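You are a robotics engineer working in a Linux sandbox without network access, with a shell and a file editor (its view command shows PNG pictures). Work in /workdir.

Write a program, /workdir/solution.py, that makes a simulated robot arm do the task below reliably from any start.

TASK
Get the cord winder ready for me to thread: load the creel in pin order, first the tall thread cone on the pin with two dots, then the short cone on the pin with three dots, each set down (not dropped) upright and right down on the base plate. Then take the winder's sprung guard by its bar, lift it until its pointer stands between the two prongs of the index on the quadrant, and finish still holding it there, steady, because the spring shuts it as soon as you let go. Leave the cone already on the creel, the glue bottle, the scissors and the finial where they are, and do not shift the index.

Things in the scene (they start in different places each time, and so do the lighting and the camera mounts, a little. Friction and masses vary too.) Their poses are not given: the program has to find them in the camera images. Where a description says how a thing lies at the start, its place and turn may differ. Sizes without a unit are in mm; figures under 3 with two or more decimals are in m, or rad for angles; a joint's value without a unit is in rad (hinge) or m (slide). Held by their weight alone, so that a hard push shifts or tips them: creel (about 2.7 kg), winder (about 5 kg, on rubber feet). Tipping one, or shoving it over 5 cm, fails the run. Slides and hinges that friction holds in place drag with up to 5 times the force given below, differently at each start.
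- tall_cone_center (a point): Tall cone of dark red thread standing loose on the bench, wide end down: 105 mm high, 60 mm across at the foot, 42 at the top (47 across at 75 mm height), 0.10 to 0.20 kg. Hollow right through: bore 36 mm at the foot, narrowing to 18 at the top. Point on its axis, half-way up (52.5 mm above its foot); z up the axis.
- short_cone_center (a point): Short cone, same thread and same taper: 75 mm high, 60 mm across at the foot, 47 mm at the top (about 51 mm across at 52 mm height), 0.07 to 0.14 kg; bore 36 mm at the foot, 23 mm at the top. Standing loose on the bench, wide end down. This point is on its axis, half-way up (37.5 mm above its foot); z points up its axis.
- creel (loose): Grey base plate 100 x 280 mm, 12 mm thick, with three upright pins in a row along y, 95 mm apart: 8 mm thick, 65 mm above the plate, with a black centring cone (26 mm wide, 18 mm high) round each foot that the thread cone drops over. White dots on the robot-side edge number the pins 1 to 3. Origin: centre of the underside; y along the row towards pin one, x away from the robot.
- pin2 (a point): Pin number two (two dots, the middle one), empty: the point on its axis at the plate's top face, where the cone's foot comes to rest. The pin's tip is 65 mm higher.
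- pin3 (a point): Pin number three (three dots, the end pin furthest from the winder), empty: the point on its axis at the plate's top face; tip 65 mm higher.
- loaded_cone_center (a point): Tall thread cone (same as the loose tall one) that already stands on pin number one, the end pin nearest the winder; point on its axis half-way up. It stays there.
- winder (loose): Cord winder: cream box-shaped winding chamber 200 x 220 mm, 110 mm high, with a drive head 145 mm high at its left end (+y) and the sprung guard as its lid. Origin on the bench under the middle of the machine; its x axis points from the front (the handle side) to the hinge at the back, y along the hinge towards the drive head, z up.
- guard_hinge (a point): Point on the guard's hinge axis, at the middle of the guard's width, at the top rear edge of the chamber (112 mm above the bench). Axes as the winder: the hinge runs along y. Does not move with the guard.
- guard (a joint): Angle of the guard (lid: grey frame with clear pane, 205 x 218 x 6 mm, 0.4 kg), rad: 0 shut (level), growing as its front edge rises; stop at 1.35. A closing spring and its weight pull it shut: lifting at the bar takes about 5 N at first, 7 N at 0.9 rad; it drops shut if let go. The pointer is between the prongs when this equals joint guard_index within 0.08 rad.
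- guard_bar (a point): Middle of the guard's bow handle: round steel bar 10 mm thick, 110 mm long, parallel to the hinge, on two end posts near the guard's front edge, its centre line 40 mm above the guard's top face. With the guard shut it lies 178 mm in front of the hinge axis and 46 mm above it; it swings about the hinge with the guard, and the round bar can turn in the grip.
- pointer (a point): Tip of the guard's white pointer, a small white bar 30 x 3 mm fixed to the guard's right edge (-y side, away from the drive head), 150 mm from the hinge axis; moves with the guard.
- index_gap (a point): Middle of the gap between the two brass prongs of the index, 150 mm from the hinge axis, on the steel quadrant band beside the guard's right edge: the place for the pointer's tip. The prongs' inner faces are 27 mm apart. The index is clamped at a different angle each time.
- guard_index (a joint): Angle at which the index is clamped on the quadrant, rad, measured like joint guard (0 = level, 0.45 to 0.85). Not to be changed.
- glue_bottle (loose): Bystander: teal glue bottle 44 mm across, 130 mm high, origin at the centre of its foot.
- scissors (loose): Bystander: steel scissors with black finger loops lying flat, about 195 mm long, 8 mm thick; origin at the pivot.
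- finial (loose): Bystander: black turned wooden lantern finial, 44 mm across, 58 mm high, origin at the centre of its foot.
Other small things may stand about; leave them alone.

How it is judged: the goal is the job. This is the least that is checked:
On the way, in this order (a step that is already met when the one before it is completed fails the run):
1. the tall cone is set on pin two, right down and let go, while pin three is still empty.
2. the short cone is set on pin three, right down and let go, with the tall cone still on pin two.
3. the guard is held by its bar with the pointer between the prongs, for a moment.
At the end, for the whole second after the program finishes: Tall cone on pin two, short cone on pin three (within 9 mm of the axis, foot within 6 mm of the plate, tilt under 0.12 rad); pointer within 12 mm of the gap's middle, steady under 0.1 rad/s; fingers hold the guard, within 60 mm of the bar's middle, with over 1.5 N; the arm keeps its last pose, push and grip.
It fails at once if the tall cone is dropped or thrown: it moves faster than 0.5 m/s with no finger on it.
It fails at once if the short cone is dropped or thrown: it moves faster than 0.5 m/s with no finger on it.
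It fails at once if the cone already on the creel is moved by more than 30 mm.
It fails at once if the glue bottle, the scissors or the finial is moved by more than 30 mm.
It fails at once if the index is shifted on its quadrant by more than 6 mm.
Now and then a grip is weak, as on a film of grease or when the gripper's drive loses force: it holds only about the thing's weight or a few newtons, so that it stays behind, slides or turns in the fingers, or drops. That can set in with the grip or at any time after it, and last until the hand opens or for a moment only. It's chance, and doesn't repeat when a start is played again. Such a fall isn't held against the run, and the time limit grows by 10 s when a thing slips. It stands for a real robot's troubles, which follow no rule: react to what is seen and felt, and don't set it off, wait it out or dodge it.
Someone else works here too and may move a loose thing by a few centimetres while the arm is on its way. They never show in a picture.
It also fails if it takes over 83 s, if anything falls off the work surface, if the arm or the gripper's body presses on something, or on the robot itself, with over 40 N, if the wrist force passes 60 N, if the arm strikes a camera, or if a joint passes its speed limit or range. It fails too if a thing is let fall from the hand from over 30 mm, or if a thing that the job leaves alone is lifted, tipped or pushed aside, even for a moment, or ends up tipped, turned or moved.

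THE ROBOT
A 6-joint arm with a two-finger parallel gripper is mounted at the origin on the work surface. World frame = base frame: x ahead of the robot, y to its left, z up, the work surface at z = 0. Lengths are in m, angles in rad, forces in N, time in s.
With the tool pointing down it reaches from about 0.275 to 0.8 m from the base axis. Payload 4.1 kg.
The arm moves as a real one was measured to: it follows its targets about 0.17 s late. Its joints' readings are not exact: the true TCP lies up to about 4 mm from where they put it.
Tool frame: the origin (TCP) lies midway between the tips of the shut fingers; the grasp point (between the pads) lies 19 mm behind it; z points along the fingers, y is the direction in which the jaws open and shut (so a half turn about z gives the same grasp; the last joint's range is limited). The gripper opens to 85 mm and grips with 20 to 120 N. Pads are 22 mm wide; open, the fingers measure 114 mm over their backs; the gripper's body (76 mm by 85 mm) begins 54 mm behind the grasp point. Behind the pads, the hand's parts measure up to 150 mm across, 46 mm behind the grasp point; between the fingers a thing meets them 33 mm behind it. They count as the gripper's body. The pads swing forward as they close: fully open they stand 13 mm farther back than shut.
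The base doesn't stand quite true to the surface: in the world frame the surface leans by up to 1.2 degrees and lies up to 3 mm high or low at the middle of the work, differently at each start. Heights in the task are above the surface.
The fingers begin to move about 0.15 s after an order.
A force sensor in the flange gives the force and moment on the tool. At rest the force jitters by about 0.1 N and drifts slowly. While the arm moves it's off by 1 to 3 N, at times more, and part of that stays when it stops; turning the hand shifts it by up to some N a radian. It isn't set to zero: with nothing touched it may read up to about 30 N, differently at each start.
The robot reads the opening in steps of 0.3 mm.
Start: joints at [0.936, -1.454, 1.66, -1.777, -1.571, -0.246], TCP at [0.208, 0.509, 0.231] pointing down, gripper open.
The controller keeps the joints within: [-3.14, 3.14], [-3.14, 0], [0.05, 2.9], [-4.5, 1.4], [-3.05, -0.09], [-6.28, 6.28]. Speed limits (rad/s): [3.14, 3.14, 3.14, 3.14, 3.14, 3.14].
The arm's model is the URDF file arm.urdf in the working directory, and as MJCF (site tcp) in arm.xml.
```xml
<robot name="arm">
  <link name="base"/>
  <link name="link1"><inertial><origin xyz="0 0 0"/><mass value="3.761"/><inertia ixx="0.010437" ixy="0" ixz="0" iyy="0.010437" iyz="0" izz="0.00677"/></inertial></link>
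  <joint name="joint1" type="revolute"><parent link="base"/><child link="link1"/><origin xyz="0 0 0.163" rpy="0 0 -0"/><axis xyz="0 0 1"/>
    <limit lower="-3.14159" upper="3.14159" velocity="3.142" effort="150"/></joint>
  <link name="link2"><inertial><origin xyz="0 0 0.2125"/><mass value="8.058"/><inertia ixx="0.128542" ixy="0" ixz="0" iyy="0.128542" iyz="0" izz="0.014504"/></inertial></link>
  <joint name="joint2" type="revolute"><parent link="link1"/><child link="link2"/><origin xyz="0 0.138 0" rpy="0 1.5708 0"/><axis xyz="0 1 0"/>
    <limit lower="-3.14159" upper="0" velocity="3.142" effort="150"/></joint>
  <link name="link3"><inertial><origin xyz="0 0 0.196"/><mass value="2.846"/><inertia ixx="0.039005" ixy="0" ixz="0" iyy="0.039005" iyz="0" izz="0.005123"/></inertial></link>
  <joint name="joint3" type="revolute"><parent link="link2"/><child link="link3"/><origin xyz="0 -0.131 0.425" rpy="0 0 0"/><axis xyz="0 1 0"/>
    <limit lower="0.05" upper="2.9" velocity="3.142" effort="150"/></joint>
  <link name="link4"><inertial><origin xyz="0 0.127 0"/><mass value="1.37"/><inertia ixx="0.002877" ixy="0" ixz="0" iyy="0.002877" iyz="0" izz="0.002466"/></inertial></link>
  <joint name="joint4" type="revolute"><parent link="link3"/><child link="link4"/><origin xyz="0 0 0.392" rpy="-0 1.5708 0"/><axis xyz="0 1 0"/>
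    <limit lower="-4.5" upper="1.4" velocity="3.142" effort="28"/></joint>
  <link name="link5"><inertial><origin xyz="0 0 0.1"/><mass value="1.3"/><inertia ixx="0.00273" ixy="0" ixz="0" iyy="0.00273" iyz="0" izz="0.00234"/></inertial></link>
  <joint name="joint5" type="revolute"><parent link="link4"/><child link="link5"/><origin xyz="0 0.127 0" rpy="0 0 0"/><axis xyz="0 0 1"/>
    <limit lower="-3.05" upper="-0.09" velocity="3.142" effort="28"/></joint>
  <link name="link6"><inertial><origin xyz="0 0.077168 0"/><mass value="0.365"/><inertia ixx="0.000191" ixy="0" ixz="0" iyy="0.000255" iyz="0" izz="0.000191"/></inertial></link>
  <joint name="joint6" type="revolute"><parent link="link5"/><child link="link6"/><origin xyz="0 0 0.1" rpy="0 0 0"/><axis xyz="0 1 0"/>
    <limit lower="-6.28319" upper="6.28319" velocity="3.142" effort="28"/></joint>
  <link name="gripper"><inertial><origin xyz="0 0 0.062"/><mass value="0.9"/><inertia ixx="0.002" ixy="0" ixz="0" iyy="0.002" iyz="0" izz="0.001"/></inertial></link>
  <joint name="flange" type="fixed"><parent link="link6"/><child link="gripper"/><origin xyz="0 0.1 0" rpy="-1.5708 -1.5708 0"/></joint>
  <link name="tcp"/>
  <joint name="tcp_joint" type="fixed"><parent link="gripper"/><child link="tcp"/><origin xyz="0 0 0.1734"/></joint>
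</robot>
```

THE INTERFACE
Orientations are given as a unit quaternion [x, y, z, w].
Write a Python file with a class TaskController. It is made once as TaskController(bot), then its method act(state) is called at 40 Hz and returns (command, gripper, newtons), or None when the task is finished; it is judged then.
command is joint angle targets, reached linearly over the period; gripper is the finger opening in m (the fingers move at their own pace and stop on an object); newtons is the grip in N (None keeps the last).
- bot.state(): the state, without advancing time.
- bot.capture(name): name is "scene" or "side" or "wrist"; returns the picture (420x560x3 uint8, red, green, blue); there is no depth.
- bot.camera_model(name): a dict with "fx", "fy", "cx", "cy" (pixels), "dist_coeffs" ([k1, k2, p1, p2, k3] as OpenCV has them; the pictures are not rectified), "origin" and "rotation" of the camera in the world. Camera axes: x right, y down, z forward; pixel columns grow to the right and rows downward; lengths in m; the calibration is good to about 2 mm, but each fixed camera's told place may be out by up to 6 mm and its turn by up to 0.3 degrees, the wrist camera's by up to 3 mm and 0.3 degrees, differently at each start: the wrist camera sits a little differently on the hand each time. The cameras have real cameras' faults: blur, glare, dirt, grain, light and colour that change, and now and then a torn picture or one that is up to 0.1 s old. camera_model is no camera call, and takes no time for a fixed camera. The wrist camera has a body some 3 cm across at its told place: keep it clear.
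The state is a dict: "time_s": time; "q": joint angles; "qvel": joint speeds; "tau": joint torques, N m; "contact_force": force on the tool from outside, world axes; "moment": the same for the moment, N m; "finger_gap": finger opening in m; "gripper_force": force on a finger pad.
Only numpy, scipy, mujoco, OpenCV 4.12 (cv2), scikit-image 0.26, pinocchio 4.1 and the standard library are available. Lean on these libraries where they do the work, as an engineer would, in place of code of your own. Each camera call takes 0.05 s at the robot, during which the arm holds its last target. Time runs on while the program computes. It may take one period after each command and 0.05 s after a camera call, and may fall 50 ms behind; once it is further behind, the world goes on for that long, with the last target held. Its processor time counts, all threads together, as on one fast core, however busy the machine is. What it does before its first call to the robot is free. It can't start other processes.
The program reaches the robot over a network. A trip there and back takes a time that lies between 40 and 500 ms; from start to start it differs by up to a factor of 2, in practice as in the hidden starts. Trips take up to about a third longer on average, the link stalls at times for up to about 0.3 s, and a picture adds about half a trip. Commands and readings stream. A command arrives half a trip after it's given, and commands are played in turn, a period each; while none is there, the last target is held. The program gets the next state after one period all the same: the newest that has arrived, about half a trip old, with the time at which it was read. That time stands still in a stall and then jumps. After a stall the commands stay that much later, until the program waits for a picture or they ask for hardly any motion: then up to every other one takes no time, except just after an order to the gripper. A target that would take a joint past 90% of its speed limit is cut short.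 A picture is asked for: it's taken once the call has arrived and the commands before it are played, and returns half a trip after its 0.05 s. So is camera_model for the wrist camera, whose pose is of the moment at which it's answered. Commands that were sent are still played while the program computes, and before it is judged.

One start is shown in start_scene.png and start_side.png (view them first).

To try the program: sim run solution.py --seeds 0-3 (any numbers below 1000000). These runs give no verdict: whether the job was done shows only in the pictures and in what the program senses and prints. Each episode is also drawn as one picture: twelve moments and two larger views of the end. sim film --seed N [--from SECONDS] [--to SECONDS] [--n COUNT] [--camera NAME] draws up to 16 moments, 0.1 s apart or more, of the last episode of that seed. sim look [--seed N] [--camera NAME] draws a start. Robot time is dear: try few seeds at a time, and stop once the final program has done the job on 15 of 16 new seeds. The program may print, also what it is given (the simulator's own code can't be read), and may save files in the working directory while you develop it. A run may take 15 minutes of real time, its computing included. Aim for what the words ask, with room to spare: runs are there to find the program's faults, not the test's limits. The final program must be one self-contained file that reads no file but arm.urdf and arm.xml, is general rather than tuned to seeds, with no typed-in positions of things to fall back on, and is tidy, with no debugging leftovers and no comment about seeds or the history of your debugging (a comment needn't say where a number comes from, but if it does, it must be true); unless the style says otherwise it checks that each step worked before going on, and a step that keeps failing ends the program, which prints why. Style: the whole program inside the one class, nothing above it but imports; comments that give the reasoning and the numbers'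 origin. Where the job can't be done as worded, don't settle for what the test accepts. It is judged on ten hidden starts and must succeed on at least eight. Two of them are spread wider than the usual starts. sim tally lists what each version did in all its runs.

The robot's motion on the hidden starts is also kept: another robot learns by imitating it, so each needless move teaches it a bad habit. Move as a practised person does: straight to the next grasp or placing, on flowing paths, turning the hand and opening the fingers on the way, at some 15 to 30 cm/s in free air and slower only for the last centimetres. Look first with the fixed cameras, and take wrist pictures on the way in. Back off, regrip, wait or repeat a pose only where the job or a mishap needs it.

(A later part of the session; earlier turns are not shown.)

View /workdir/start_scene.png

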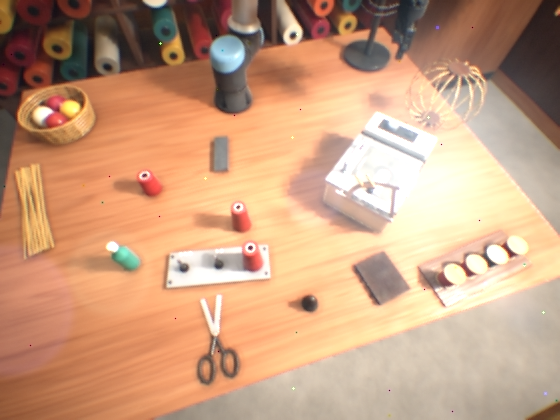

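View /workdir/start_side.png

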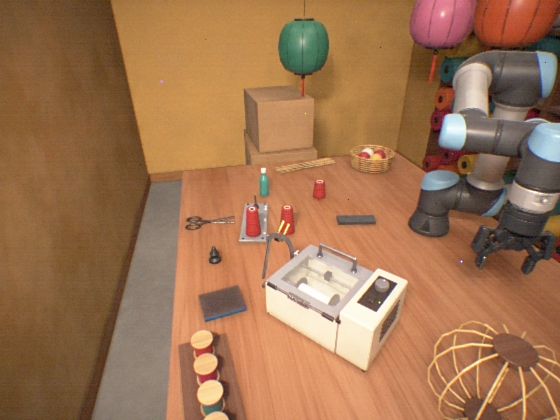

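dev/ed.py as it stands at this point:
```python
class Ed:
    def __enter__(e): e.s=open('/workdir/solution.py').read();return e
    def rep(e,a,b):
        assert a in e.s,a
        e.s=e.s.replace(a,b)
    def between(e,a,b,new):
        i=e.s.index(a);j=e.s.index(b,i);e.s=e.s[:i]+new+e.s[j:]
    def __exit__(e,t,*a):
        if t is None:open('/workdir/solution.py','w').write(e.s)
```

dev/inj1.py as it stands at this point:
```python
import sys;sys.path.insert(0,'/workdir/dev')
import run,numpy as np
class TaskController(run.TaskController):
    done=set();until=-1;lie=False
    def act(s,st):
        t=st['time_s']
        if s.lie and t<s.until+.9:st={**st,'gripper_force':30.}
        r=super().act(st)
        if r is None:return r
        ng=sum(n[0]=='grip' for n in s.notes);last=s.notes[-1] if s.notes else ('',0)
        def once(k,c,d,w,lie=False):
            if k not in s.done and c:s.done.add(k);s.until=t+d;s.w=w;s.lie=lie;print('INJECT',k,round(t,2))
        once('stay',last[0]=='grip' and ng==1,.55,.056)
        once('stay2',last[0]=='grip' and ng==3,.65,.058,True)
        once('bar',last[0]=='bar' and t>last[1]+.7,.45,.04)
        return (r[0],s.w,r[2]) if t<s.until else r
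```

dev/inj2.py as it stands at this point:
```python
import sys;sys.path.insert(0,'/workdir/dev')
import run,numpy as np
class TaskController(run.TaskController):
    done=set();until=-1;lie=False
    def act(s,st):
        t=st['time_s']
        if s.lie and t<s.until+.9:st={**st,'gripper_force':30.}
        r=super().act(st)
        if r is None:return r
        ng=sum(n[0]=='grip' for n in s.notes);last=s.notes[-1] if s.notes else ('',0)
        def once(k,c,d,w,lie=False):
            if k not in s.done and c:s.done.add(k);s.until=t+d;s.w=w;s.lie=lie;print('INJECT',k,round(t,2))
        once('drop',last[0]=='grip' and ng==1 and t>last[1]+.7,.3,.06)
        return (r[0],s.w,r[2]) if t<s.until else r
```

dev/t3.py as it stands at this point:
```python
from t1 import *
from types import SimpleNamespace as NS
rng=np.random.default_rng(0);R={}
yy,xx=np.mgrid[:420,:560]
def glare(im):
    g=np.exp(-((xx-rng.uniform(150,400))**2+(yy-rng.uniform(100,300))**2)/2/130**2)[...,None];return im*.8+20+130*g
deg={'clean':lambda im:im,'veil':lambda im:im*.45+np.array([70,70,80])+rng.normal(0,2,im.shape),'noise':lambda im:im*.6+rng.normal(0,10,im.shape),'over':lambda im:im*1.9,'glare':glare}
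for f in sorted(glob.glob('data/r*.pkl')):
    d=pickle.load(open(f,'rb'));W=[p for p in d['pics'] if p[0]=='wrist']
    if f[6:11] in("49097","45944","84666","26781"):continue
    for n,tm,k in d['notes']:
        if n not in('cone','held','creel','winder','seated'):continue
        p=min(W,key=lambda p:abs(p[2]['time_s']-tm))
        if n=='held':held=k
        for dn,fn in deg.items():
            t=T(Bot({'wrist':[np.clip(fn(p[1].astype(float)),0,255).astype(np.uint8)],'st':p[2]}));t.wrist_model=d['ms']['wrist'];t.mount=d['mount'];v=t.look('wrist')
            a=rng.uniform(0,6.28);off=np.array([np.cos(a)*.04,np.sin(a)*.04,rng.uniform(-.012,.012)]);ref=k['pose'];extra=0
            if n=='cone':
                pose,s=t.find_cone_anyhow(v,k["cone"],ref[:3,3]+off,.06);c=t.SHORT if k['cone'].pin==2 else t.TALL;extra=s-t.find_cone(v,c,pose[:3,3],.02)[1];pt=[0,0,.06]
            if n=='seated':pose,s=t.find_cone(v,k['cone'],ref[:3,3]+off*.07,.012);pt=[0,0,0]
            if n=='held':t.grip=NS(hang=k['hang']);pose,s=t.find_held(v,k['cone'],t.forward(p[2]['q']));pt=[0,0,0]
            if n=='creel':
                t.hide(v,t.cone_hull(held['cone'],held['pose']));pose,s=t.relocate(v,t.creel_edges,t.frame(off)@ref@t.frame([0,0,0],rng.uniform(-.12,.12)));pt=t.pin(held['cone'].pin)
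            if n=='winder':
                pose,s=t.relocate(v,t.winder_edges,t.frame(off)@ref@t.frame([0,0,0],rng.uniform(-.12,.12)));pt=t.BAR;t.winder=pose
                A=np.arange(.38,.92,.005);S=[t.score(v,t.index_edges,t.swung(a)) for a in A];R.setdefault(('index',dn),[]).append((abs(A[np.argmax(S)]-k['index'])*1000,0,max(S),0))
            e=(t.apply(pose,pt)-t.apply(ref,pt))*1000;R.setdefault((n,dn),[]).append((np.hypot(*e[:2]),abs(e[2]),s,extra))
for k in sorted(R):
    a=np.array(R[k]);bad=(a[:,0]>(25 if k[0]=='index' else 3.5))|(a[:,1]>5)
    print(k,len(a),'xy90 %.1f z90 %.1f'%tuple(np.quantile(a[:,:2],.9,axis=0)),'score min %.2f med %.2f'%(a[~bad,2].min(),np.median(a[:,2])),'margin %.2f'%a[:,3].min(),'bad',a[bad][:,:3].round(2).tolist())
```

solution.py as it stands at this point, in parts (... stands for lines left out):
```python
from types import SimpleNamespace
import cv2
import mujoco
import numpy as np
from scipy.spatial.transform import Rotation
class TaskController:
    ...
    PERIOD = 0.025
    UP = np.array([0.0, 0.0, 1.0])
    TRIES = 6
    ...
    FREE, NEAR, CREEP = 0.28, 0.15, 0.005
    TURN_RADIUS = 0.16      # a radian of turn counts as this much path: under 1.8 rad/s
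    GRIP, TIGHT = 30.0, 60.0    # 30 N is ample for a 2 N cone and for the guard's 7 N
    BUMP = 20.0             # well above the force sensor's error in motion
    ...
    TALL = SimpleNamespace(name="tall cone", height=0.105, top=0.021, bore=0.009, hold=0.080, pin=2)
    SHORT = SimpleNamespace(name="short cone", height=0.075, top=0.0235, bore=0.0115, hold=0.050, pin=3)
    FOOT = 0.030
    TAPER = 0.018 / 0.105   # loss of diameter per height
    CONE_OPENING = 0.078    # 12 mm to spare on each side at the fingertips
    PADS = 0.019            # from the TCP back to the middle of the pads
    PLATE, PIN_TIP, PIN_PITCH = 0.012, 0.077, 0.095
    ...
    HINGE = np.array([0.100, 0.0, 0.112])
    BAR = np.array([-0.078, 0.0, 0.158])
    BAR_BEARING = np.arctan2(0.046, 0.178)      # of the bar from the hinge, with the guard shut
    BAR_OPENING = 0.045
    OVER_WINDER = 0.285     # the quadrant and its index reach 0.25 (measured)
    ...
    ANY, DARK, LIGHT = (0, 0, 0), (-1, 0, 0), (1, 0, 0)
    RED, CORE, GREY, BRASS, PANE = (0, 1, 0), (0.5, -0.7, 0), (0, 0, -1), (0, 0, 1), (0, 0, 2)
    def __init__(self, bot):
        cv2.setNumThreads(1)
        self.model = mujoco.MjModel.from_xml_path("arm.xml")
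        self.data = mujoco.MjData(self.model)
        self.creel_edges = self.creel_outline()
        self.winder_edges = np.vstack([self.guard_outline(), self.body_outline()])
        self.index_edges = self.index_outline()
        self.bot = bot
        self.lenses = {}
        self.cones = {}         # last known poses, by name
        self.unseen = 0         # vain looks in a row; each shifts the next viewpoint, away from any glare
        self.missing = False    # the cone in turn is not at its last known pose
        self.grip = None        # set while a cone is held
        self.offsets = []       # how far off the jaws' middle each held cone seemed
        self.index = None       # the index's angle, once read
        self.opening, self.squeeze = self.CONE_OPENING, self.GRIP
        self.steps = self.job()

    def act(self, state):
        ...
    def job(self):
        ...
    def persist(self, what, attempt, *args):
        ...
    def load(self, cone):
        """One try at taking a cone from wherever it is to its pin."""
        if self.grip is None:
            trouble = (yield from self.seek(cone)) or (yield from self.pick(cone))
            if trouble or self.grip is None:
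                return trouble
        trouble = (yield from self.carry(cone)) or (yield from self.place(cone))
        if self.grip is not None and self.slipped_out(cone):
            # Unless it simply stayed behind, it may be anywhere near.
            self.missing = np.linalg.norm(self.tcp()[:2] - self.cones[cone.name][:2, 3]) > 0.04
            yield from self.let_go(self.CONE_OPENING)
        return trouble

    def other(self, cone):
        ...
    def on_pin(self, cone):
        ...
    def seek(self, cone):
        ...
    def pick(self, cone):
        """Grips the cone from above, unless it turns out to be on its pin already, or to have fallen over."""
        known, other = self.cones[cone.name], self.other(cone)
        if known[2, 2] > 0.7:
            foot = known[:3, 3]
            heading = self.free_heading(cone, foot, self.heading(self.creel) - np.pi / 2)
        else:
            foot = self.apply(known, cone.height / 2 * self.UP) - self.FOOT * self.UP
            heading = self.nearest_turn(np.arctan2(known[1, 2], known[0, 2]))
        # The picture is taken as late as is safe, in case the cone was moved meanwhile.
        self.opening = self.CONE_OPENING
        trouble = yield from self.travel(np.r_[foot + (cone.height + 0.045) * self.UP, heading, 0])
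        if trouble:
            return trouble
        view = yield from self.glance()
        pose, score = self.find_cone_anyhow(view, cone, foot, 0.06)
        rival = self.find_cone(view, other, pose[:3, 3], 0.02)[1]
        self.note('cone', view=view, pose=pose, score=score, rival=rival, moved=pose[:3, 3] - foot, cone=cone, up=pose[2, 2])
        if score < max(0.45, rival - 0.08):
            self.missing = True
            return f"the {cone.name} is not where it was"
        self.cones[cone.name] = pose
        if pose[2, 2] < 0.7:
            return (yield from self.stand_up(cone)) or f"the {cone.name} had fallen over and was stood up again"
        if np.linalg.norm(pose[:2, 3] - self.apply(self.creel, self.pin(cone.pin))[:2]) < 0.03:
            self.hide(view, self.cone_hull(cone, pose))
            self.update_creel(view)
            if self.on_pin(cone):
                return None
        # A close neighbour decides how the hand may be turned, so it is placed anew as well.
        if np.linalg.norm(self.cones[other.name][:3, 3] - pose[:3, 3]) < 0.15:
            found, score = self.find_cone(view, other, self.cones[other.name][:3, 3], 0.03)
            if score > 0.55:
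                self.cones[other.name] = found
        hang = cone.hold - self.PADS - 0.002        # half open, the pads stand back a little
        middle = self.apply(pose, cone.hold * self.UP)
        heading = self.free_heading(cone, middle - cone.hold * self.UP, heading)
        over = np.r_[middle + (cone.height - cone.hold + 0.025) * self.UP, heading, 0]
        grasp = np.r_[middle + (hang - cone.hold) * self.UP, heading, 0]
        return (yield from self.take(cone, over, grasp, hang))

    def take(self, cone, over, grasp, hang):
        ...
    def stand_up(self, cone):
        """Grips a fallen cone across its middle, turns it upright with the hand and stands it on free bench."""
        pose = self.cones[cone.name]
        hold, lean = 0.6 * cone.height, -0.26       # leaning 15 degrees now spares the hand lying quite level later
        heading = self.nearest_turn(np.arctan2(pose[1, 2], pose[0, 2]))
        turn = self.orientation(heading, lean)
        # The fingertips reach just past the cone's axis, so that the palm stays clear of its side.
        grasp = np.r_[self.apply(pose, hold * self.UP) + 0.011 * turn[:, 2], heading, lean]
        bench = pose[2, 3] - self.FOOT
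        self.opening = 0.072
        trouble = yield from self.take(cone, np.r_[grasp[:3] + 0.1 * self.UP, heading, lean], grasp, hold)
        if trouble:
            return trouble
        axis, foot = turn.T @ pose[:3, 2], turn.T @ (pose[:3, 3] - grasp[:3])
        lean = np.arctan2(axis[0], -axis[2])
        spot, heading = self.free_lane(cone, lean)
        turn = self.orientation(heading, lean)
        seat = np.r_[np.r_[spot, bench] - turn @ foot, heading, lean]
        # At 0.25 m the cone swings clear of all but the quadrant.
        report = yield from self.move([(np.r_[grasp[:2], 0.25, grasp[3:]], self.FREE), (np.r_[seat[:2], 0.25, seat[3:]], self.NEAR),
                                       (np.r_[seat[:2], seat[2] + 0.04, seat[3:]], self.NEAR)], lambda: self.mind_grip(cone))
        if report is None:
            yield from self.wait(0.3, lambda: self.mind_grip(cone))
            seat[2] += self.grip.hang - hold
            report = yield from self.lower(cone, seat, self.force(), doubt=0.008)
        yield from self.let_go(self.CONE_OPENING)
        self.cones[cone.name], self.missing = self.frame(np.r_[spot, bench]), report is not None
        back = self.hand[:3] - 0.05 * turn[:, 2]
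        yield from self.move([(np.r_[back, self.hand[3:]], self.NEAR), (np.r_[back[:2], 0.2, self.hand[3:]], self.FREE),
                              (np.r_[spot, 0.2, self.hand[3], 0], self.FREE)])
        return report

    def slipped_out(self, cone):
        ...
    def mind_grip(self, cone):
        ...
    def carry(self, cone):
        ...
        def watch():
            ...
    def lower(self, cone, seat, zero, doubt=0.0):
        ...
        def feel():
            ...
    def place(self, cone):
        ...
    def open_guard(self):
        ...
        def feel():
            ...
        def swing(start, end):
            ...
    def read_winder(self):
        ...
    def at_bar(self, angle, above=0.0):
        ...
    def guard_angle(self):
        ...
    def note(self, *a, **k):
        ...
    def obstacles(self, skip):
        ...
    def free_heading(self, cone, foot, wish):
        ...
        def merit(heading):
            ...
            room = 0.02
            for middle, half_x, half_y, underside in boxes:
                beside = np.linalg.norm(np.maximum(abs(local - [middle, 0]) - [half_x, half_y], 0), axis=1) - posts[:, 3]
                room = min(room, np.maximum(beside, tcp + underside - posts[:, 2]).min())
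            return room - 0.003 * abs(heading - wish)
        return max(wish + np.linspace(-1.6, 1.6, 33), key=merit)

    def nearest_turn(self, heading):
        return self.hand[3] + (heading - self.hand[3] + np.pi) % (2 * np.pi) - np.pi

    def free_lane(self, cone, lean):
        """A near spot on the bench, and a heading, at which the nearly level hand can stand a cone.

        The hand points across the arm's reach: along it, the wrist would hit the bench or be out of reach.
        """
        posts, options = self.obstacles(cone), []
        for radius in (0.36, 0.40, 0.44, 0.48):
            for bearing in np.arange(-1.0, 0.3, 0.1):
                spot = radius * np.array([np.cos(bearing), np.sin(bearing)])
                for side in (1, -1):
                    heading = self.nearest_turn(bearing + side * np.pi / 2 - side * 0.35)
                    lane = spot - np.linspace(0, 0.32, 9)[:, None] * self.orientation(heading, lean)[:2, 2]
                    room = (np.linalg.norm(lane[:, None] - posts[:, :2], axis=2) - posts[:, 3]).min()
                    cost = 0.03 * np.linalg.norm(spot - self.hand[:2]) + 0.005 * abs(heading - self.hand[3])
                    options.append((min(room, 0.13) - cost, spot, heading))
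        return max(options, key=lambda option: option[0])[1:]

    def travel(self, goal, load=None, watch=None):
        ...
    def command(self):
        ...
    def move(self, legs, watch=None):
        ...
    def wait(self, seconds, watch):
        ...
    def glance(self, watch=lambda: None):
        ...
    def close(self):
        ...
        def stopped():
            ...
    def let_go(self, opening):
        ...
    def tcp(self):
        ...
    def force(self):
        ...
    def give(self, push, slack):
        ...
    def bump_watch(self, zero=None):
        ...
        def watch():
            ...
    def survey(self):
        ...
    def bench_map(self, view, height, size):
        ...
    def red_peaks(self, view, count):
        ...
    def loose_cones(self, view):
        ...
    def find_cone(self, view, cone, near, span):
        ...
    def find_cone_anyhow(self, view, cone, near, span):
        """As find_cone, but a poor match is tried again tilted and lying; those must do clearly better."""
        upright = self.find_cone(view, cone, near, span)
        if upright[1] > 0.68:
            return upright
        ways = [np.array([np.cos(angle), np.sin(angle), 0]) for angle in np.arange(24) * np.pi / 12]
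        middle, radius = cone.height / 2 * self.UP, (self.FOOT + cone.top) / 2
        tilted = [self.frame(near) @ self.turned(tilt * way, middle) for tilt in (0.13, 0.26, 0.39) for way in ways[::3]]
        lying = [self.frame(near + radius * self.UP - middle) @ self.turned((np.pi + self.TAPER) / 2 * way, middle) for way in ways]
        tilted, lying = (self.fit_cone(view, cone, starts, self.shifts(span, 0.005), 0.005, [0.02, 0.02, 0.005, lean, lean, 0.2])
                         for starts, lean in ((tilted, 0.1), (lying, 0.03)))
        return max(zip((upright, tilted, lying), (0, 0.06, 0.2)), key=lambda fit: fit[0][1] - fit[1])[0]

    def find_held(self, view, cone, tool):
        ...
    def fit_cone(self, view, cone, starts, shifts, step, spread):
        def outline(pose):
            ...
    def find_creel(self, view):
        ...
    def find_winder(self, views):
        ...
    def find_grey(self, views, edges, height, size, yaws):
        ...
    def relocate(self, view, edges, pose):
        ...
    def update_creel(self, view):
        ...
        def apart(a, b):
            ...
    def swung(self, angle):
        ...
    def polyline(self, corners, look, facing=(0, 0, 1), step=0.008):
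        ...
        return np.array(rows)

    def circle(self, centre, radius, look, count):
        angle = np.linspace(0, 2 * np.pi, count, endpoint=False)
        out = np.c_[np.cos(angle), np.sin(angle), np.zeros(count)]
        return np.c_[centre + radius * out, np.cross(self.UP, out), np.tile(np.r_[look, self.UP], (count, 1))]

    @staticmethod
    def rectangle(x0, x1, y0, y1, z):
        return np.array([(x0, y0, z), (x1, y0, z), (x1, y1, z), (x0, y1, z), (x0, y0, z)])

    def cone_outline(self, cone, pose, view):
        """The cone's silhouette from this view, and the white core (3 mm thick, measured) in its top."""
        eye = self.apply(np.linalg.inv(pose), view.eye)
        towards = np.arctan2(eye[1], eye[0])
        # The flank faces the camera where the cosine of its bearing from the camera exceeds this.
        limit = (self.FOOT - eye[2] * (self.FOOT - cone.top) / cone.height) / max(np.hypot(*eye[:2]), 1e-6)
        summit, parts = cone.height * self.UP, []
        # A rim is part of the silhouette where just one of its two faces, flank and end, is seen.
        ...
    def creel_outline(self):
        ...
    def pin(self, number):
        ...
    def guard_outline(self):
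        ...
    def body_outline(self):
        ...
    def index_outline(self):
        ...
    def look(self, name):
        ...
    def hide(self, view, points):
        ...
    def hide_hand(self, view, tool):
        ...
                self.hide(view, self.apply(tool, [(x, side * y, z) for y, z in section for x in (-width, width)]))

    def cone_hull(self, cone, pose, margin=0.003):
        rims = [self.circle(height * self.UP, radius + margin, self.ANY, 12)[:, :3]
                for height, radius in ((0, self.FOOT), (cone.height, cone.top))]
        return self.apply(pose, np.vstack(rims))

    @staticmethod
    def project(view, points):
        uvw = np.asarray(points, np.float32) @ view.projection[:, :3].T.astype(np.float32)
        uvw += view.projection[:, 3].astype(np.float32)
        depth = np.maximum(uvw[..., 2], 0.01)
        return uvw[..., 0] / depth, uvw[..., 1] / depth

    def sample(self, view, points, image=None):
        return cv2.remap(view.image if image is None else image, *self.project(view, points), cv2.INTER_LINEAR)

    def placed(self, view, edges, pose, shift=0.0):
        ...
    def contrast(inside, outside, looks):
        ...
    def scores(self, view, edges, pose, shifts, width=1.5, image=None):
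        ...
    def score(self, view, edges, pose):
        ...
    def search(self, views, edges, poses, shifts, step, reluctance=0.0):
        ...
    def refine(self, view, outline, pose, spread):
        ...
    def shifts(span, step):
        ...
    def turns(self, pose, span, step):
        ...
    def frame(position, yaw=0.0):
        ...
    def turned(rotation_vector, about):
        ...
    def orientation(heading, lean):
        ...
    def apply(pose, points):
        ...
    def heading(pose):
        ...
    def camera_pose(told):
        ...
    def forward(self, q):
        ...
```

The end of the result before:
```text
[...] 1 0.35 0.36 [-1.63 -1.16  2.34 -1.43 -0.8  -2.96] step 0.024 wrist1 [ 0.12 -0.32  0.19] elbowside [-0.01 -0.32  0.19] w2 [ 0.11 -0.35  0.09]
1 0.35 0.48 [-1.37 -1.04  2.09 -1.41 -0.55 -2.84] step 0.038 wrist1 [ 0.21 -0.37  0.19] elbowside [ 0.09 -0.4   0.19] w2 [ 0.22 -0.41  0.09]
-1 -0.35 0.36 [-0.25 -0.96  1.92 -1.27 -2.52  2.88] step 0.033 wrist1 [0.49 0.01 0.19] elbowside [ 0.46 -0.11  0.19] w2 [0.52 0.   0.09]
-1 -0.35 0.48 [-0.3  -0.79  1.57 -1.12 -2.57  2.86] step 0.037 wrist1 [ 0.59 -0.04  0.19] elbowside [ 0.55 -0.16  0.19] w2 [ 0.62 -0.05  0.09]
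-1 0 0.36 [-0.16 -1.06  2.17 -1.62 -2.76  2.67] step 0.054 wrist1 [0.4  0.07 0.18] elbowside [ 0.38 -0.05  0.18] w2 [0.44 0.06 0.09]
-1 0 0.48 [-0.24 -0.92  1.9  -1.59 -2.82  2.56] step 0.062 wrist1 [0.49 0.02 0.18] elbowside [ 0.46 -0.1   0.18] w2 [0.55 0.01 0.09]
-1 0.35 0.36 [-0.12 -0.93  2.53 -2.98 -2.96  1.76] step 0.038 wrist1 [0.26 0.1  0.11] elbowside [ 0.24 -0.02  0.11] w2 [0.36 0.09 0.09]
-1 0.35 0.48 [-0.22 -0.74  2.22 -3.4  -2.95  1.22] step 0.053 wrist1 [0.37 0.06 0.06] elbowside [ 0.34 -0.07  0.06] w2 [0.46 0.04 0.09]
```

```bash
cd /workdir; cat > dev/e10.py <<'E'
from ed import Ed
with Ed() as e:
    e.between("    def nearest_turn(","    def free_lane(",'''    @staticmethod
    def wrapped(heading):
        """The same heading within half a turn of the start's, which keeps joint 6 well inside its range."""
        return (heading + 0.5 + np.pi) % (2 * np.pi) - np.pi - 0.5

''')
    e.rep("within half a turn of the start's, which","within half a turn of -0.5, the middle of those used, which")
    e.rep("self.nearest_turn(","self.wrapped(")
    e.rep("bearing + side * np.pi / 2 - side * 0.35","bearing + side * 1.9")
    e.rep("The hand points across the arm's reach: along it, the wrist would hit the bench or be out of reach.","The hand points across the arm's reach and a little inwards, which keeps the wrist's\n        joints 9 cm or more above the bench and well within their ranges.")
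    e.between("        # A close neighbour decides","        hang = cone.hold","")
    e.rep('''        pose, score = self.find_cone_anyhow(view, cone, foot, 0.06)
''','''        # A close neighbour decides how the hand may be turned, and must not be taken for this cone.
        if np.linalg.norm(self.cones[other.name][:3, 3] - foot) < 0.15:
            pose, score = self.find_cone(view, other, self.cones[other.name][:3, 3], 0.024)
            if score > 0.5:
                self.cones[other.name] = pose
                self.hide(view, self.cone_hull(other, pose))
        pose, score = self.find_cone_anyhow(view, cone, foot, 0.06)
''')
E
python dev/e10.py
sed -e "s/if n not in('cone','held','creel','winder','seated')/if n!='cone'/" -e "s/^            e=(t.apply/            if np.linalg.norm(t.apply(pose,pt)-t.apply(ref,pt))>.005:print(f,tm,dn,s,pose[:3,2],t.find_cone(v,k['cone'],ref[:3,3]+off,.06)[1],t.find_cone(v,k['cone'],ref[:3,3],.01)[1],off,k['score'])\n            e=(t.apply/" dev/t3.py > dev/t4.py; OMP_NUM_THREADS=1 python dev/t4.py | grep -v "^("
```

```text
data/r32141.pkl 4.8833 veil 0.7081975239079173 [-0.1119 -0.241   0.964 ] 0.6413901724466463 0.6414810273705459 [-0.0357  0.018  -0.0026] 0.7864055168337938
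data/r32141.pkl 4.8833 glare 0.7277547789783012 [-0.1096 -0.2414  0.9642] 0.6402573469208508 0.6403653214617473 [-0.036   0.0174  0.007 ] 0.7864055168337938
data/r34646.pkl 4.4 noise 0.5228233337402344 [-0.0093 -0.0035  1.    ] 0.5228233337402344 0.5695581203553735 [ 0.0257  0.0306 -0.0112] 0.7475880413520627
data/r71792.pkl 12.8167 over 0.36444127881849137 [-0.0452 -0.1035  0.9936] 0.2027405919255437 0.5320848516515784 [ 0.0099 -0.0387 -0.006 ] 0.7095153396194046
```

```bash
cd /workdir; cat > dev/e11.py <<'E'
from ed import Ed
with Ed() as e:
    e.rep("        if upright[1] > 0.68:\n","        # Glare alone can make an upright cone look tilted, so without a mishap it takes more to doubt it.\n        if upright[1] > (0.68 if self.dropped == cone.name else 0.45):\n")
    e.rep("            # Unless it simply stayed behind","            self.dropped = cone.name\n            # Unless it simply stayed behind")
    e.rep("        self.grip = None        # set","        self.dropped = None     # name of the cone that last slipped out of the fingers\n        self.grip = None        # set")
E
python dev/e11.py; sim run dev/inj1.py --seeds 21 | grep -vE " (creel|held|lifted|touch) \{"; sim run dev/inj2.py --seeds 25-26 | grep -vE " (creel|held|lifted|touch) \{"
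```

```text
seed 21: ran (39.81 s, 1.44 s of it while the program computed)
  peaks (forces smoothed over 0.04 s; joint_speed as a share of its limit): {'wrist_N': 43.78, 'joint_speed': 0.29}
  printed:
    5.08 cone {'score': 0.8572, 'rival': 0.6097, 'moved': [8.4, 8.8, 3.0], 'up': 0.9999}
    6.52 grip {'gap': 0.0477}
    INJECT stay 6.52
    7.8 s: the grip on the tall cone is weak
    8.93 cone {'score': 0.8639, 'rival': 0.6059, 'moved': [-0.8, -0.1, 0.6], 'up': 0.9998}
    10.38 grip {'gap': 0.0474}
    15.25 seated {'score': 0.5817, 'off': [0.2, -0.1, 1.3]}
    17.11 cone {'score': 0.8588, 'rival': 0.5507, 'moved': [5.9, 2.4, 0.5], 'up': 0.9999}
    18.53 grip {'gap': 0.0526}
    INJECT stay2 18.53
    20.1 s: the short cone slipped out of the fingers
    21.40 seek {'score': 0.6221, 'up': 1.0}
    21.40 seek {'score': 0.6766, 'up': 0.9829}
    21.40 seek {'score': 0.8842, 'up': 0.9999}
    23.35 cone {'score': 0.8607, 'rival': 0.548, 'moved': [3.3, -2.5, 6.4], 'up': 0.9999}
    24.73 grip {'gap': 0.0523}
    28.32 seated {'score': 0.6809, 'off': [2.5, 1.5, 2.5]}
    30.72 winder {'score': 0.7987, 'moved': [-2.7, -4.8, -1.8], 'index': 0.625, 'clarity': 0.9118}
    32.63 bar {'gap': 0.0087, 'push': [0.6694, 0.0029, 1.4745]}
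    INJECT bar 33.36
    34.28 guard {'angle': 0.6114, 'index': 0.625, 'push': [-0.2347, -0.0985, -0.1043], 'trim': [-0.0, -0.0, 0.0, 0.0, 0.0], 'gap': 0.003}
    34.7 s: the bar slipped out of the fingers
    36.23 bar {'gap': 0.0087, 'push': [-0.063, 0.1326, 1.3931]}
    38.12 guard {'angle': 0.6173, 'index': 0.625, 'push': [-6.9109, -0.1239, -3.5516], 'trim': [-0.1, -0.1, 0.2, 0.0, -0.0], 'gap': 0.0087}
    Both cones are on their pins and the guard is held at the index.
    tag 45095
seed 21 drawn, picture: /workdir/pics/film_72_21.png
1 run
seed 25: stopped at 13.79 s: the force at the wrist passed 60 N (13.79 s, 1.17 s of it while the program computed)
  peaks (forces smoothed over 0.04 s; joint_speed as a share of its limit): {'wrist_N': 74.86, 'joint_speed': 0.59}
  printed:
    4.92 cone {'score': 0.8994, 'rival': 0.5916, 'moved': [8.7, 11.8, -0.0], 'up': 0.9999}
    6.38 grip {'gap': 0.048}
    INJECT drop 7.1
    8.7 s: the tall cone slipped out of the fingers
    9.98 seek {'score': 0.9587, 'up': -0.0852}
    12.46 cone {'score': 0.9855, 'rival': 0.2752, 'moved': [-31.6, -51.5, 32.2], 'up': -0.0595}
seed 26: ran (49.5 s, 1.86 s of it while the program computed)
  peaks (forces smoothed over 0.04 s; joint_speed as a share of its limit): {'wrist_N': 26.86, 'joint_speed': 0.55}
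  printed:
    4.67 cone {'score': 0.8202, 'rival': 0.548, 'moved': [1.1, 2.2, -2.8], 'up': 1.0}
    6.23 grip {'gap': 0.0472}
    INJECT drop 6.95
    8.6 s: the tall cone slipped out of the fingers
    9.82 seek {'score': 0.9067, 'up': -0.099}
    12.28 cone {'score': 0.8248, 'rival': 0.1937, 'moved': [-54.9, -39.7, 25.3], 'up': -0.0977}
    14.44 grip {'gap': 0.0509}
    23.2 s: the tall cone had fallen over and was stood up again
    25.67 cone {'score': 0.7784, 'rival': 0.6628, 'moved': [-0.9, -5.1, 3.0], 'up': 1.0}
    27.22 grip {'gap': 0.0472}
    32.48 seated {'score': 0.7106, 'off': [0.2, -0.3, 0.9]}
    34.57 cone {'score': 0.808, 'rival': 0.5207, 'moved': [-0.3, -1.7, -4.5], 'up': 1.0}
    36.12 grip {'gap': 0.0528}
    40.78 seated {'score': 0.6973, 'off': [0.1, -0.4, 2.7]}
    43.99 winder {'score': 0.7585, 'moved': [-10.7, 0.0, -3.3], 'index': 0.545, 'clarity': 0.8742}
    45.98 bar {'gap': 0.0087, 'push': [-13.2939, 3.3685, 5.6388]}
    47.75 guard {'angle': 0.5317, 'index': 0.545, 'push': [-4.6463, 0.1967, -5.4181], 'trim': [-0.3, -0.8, 0.3, -0.0, -0.0], 'gap': 0.0087}
    Both cones are on their pins and the guard is held at the index.
    tag 18856
seed 25 drawn, picture: /workdir/pics/film_74_25.png
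seed 26 drawn, picture: /workdir/pics/film_74_26.png
2 run
```

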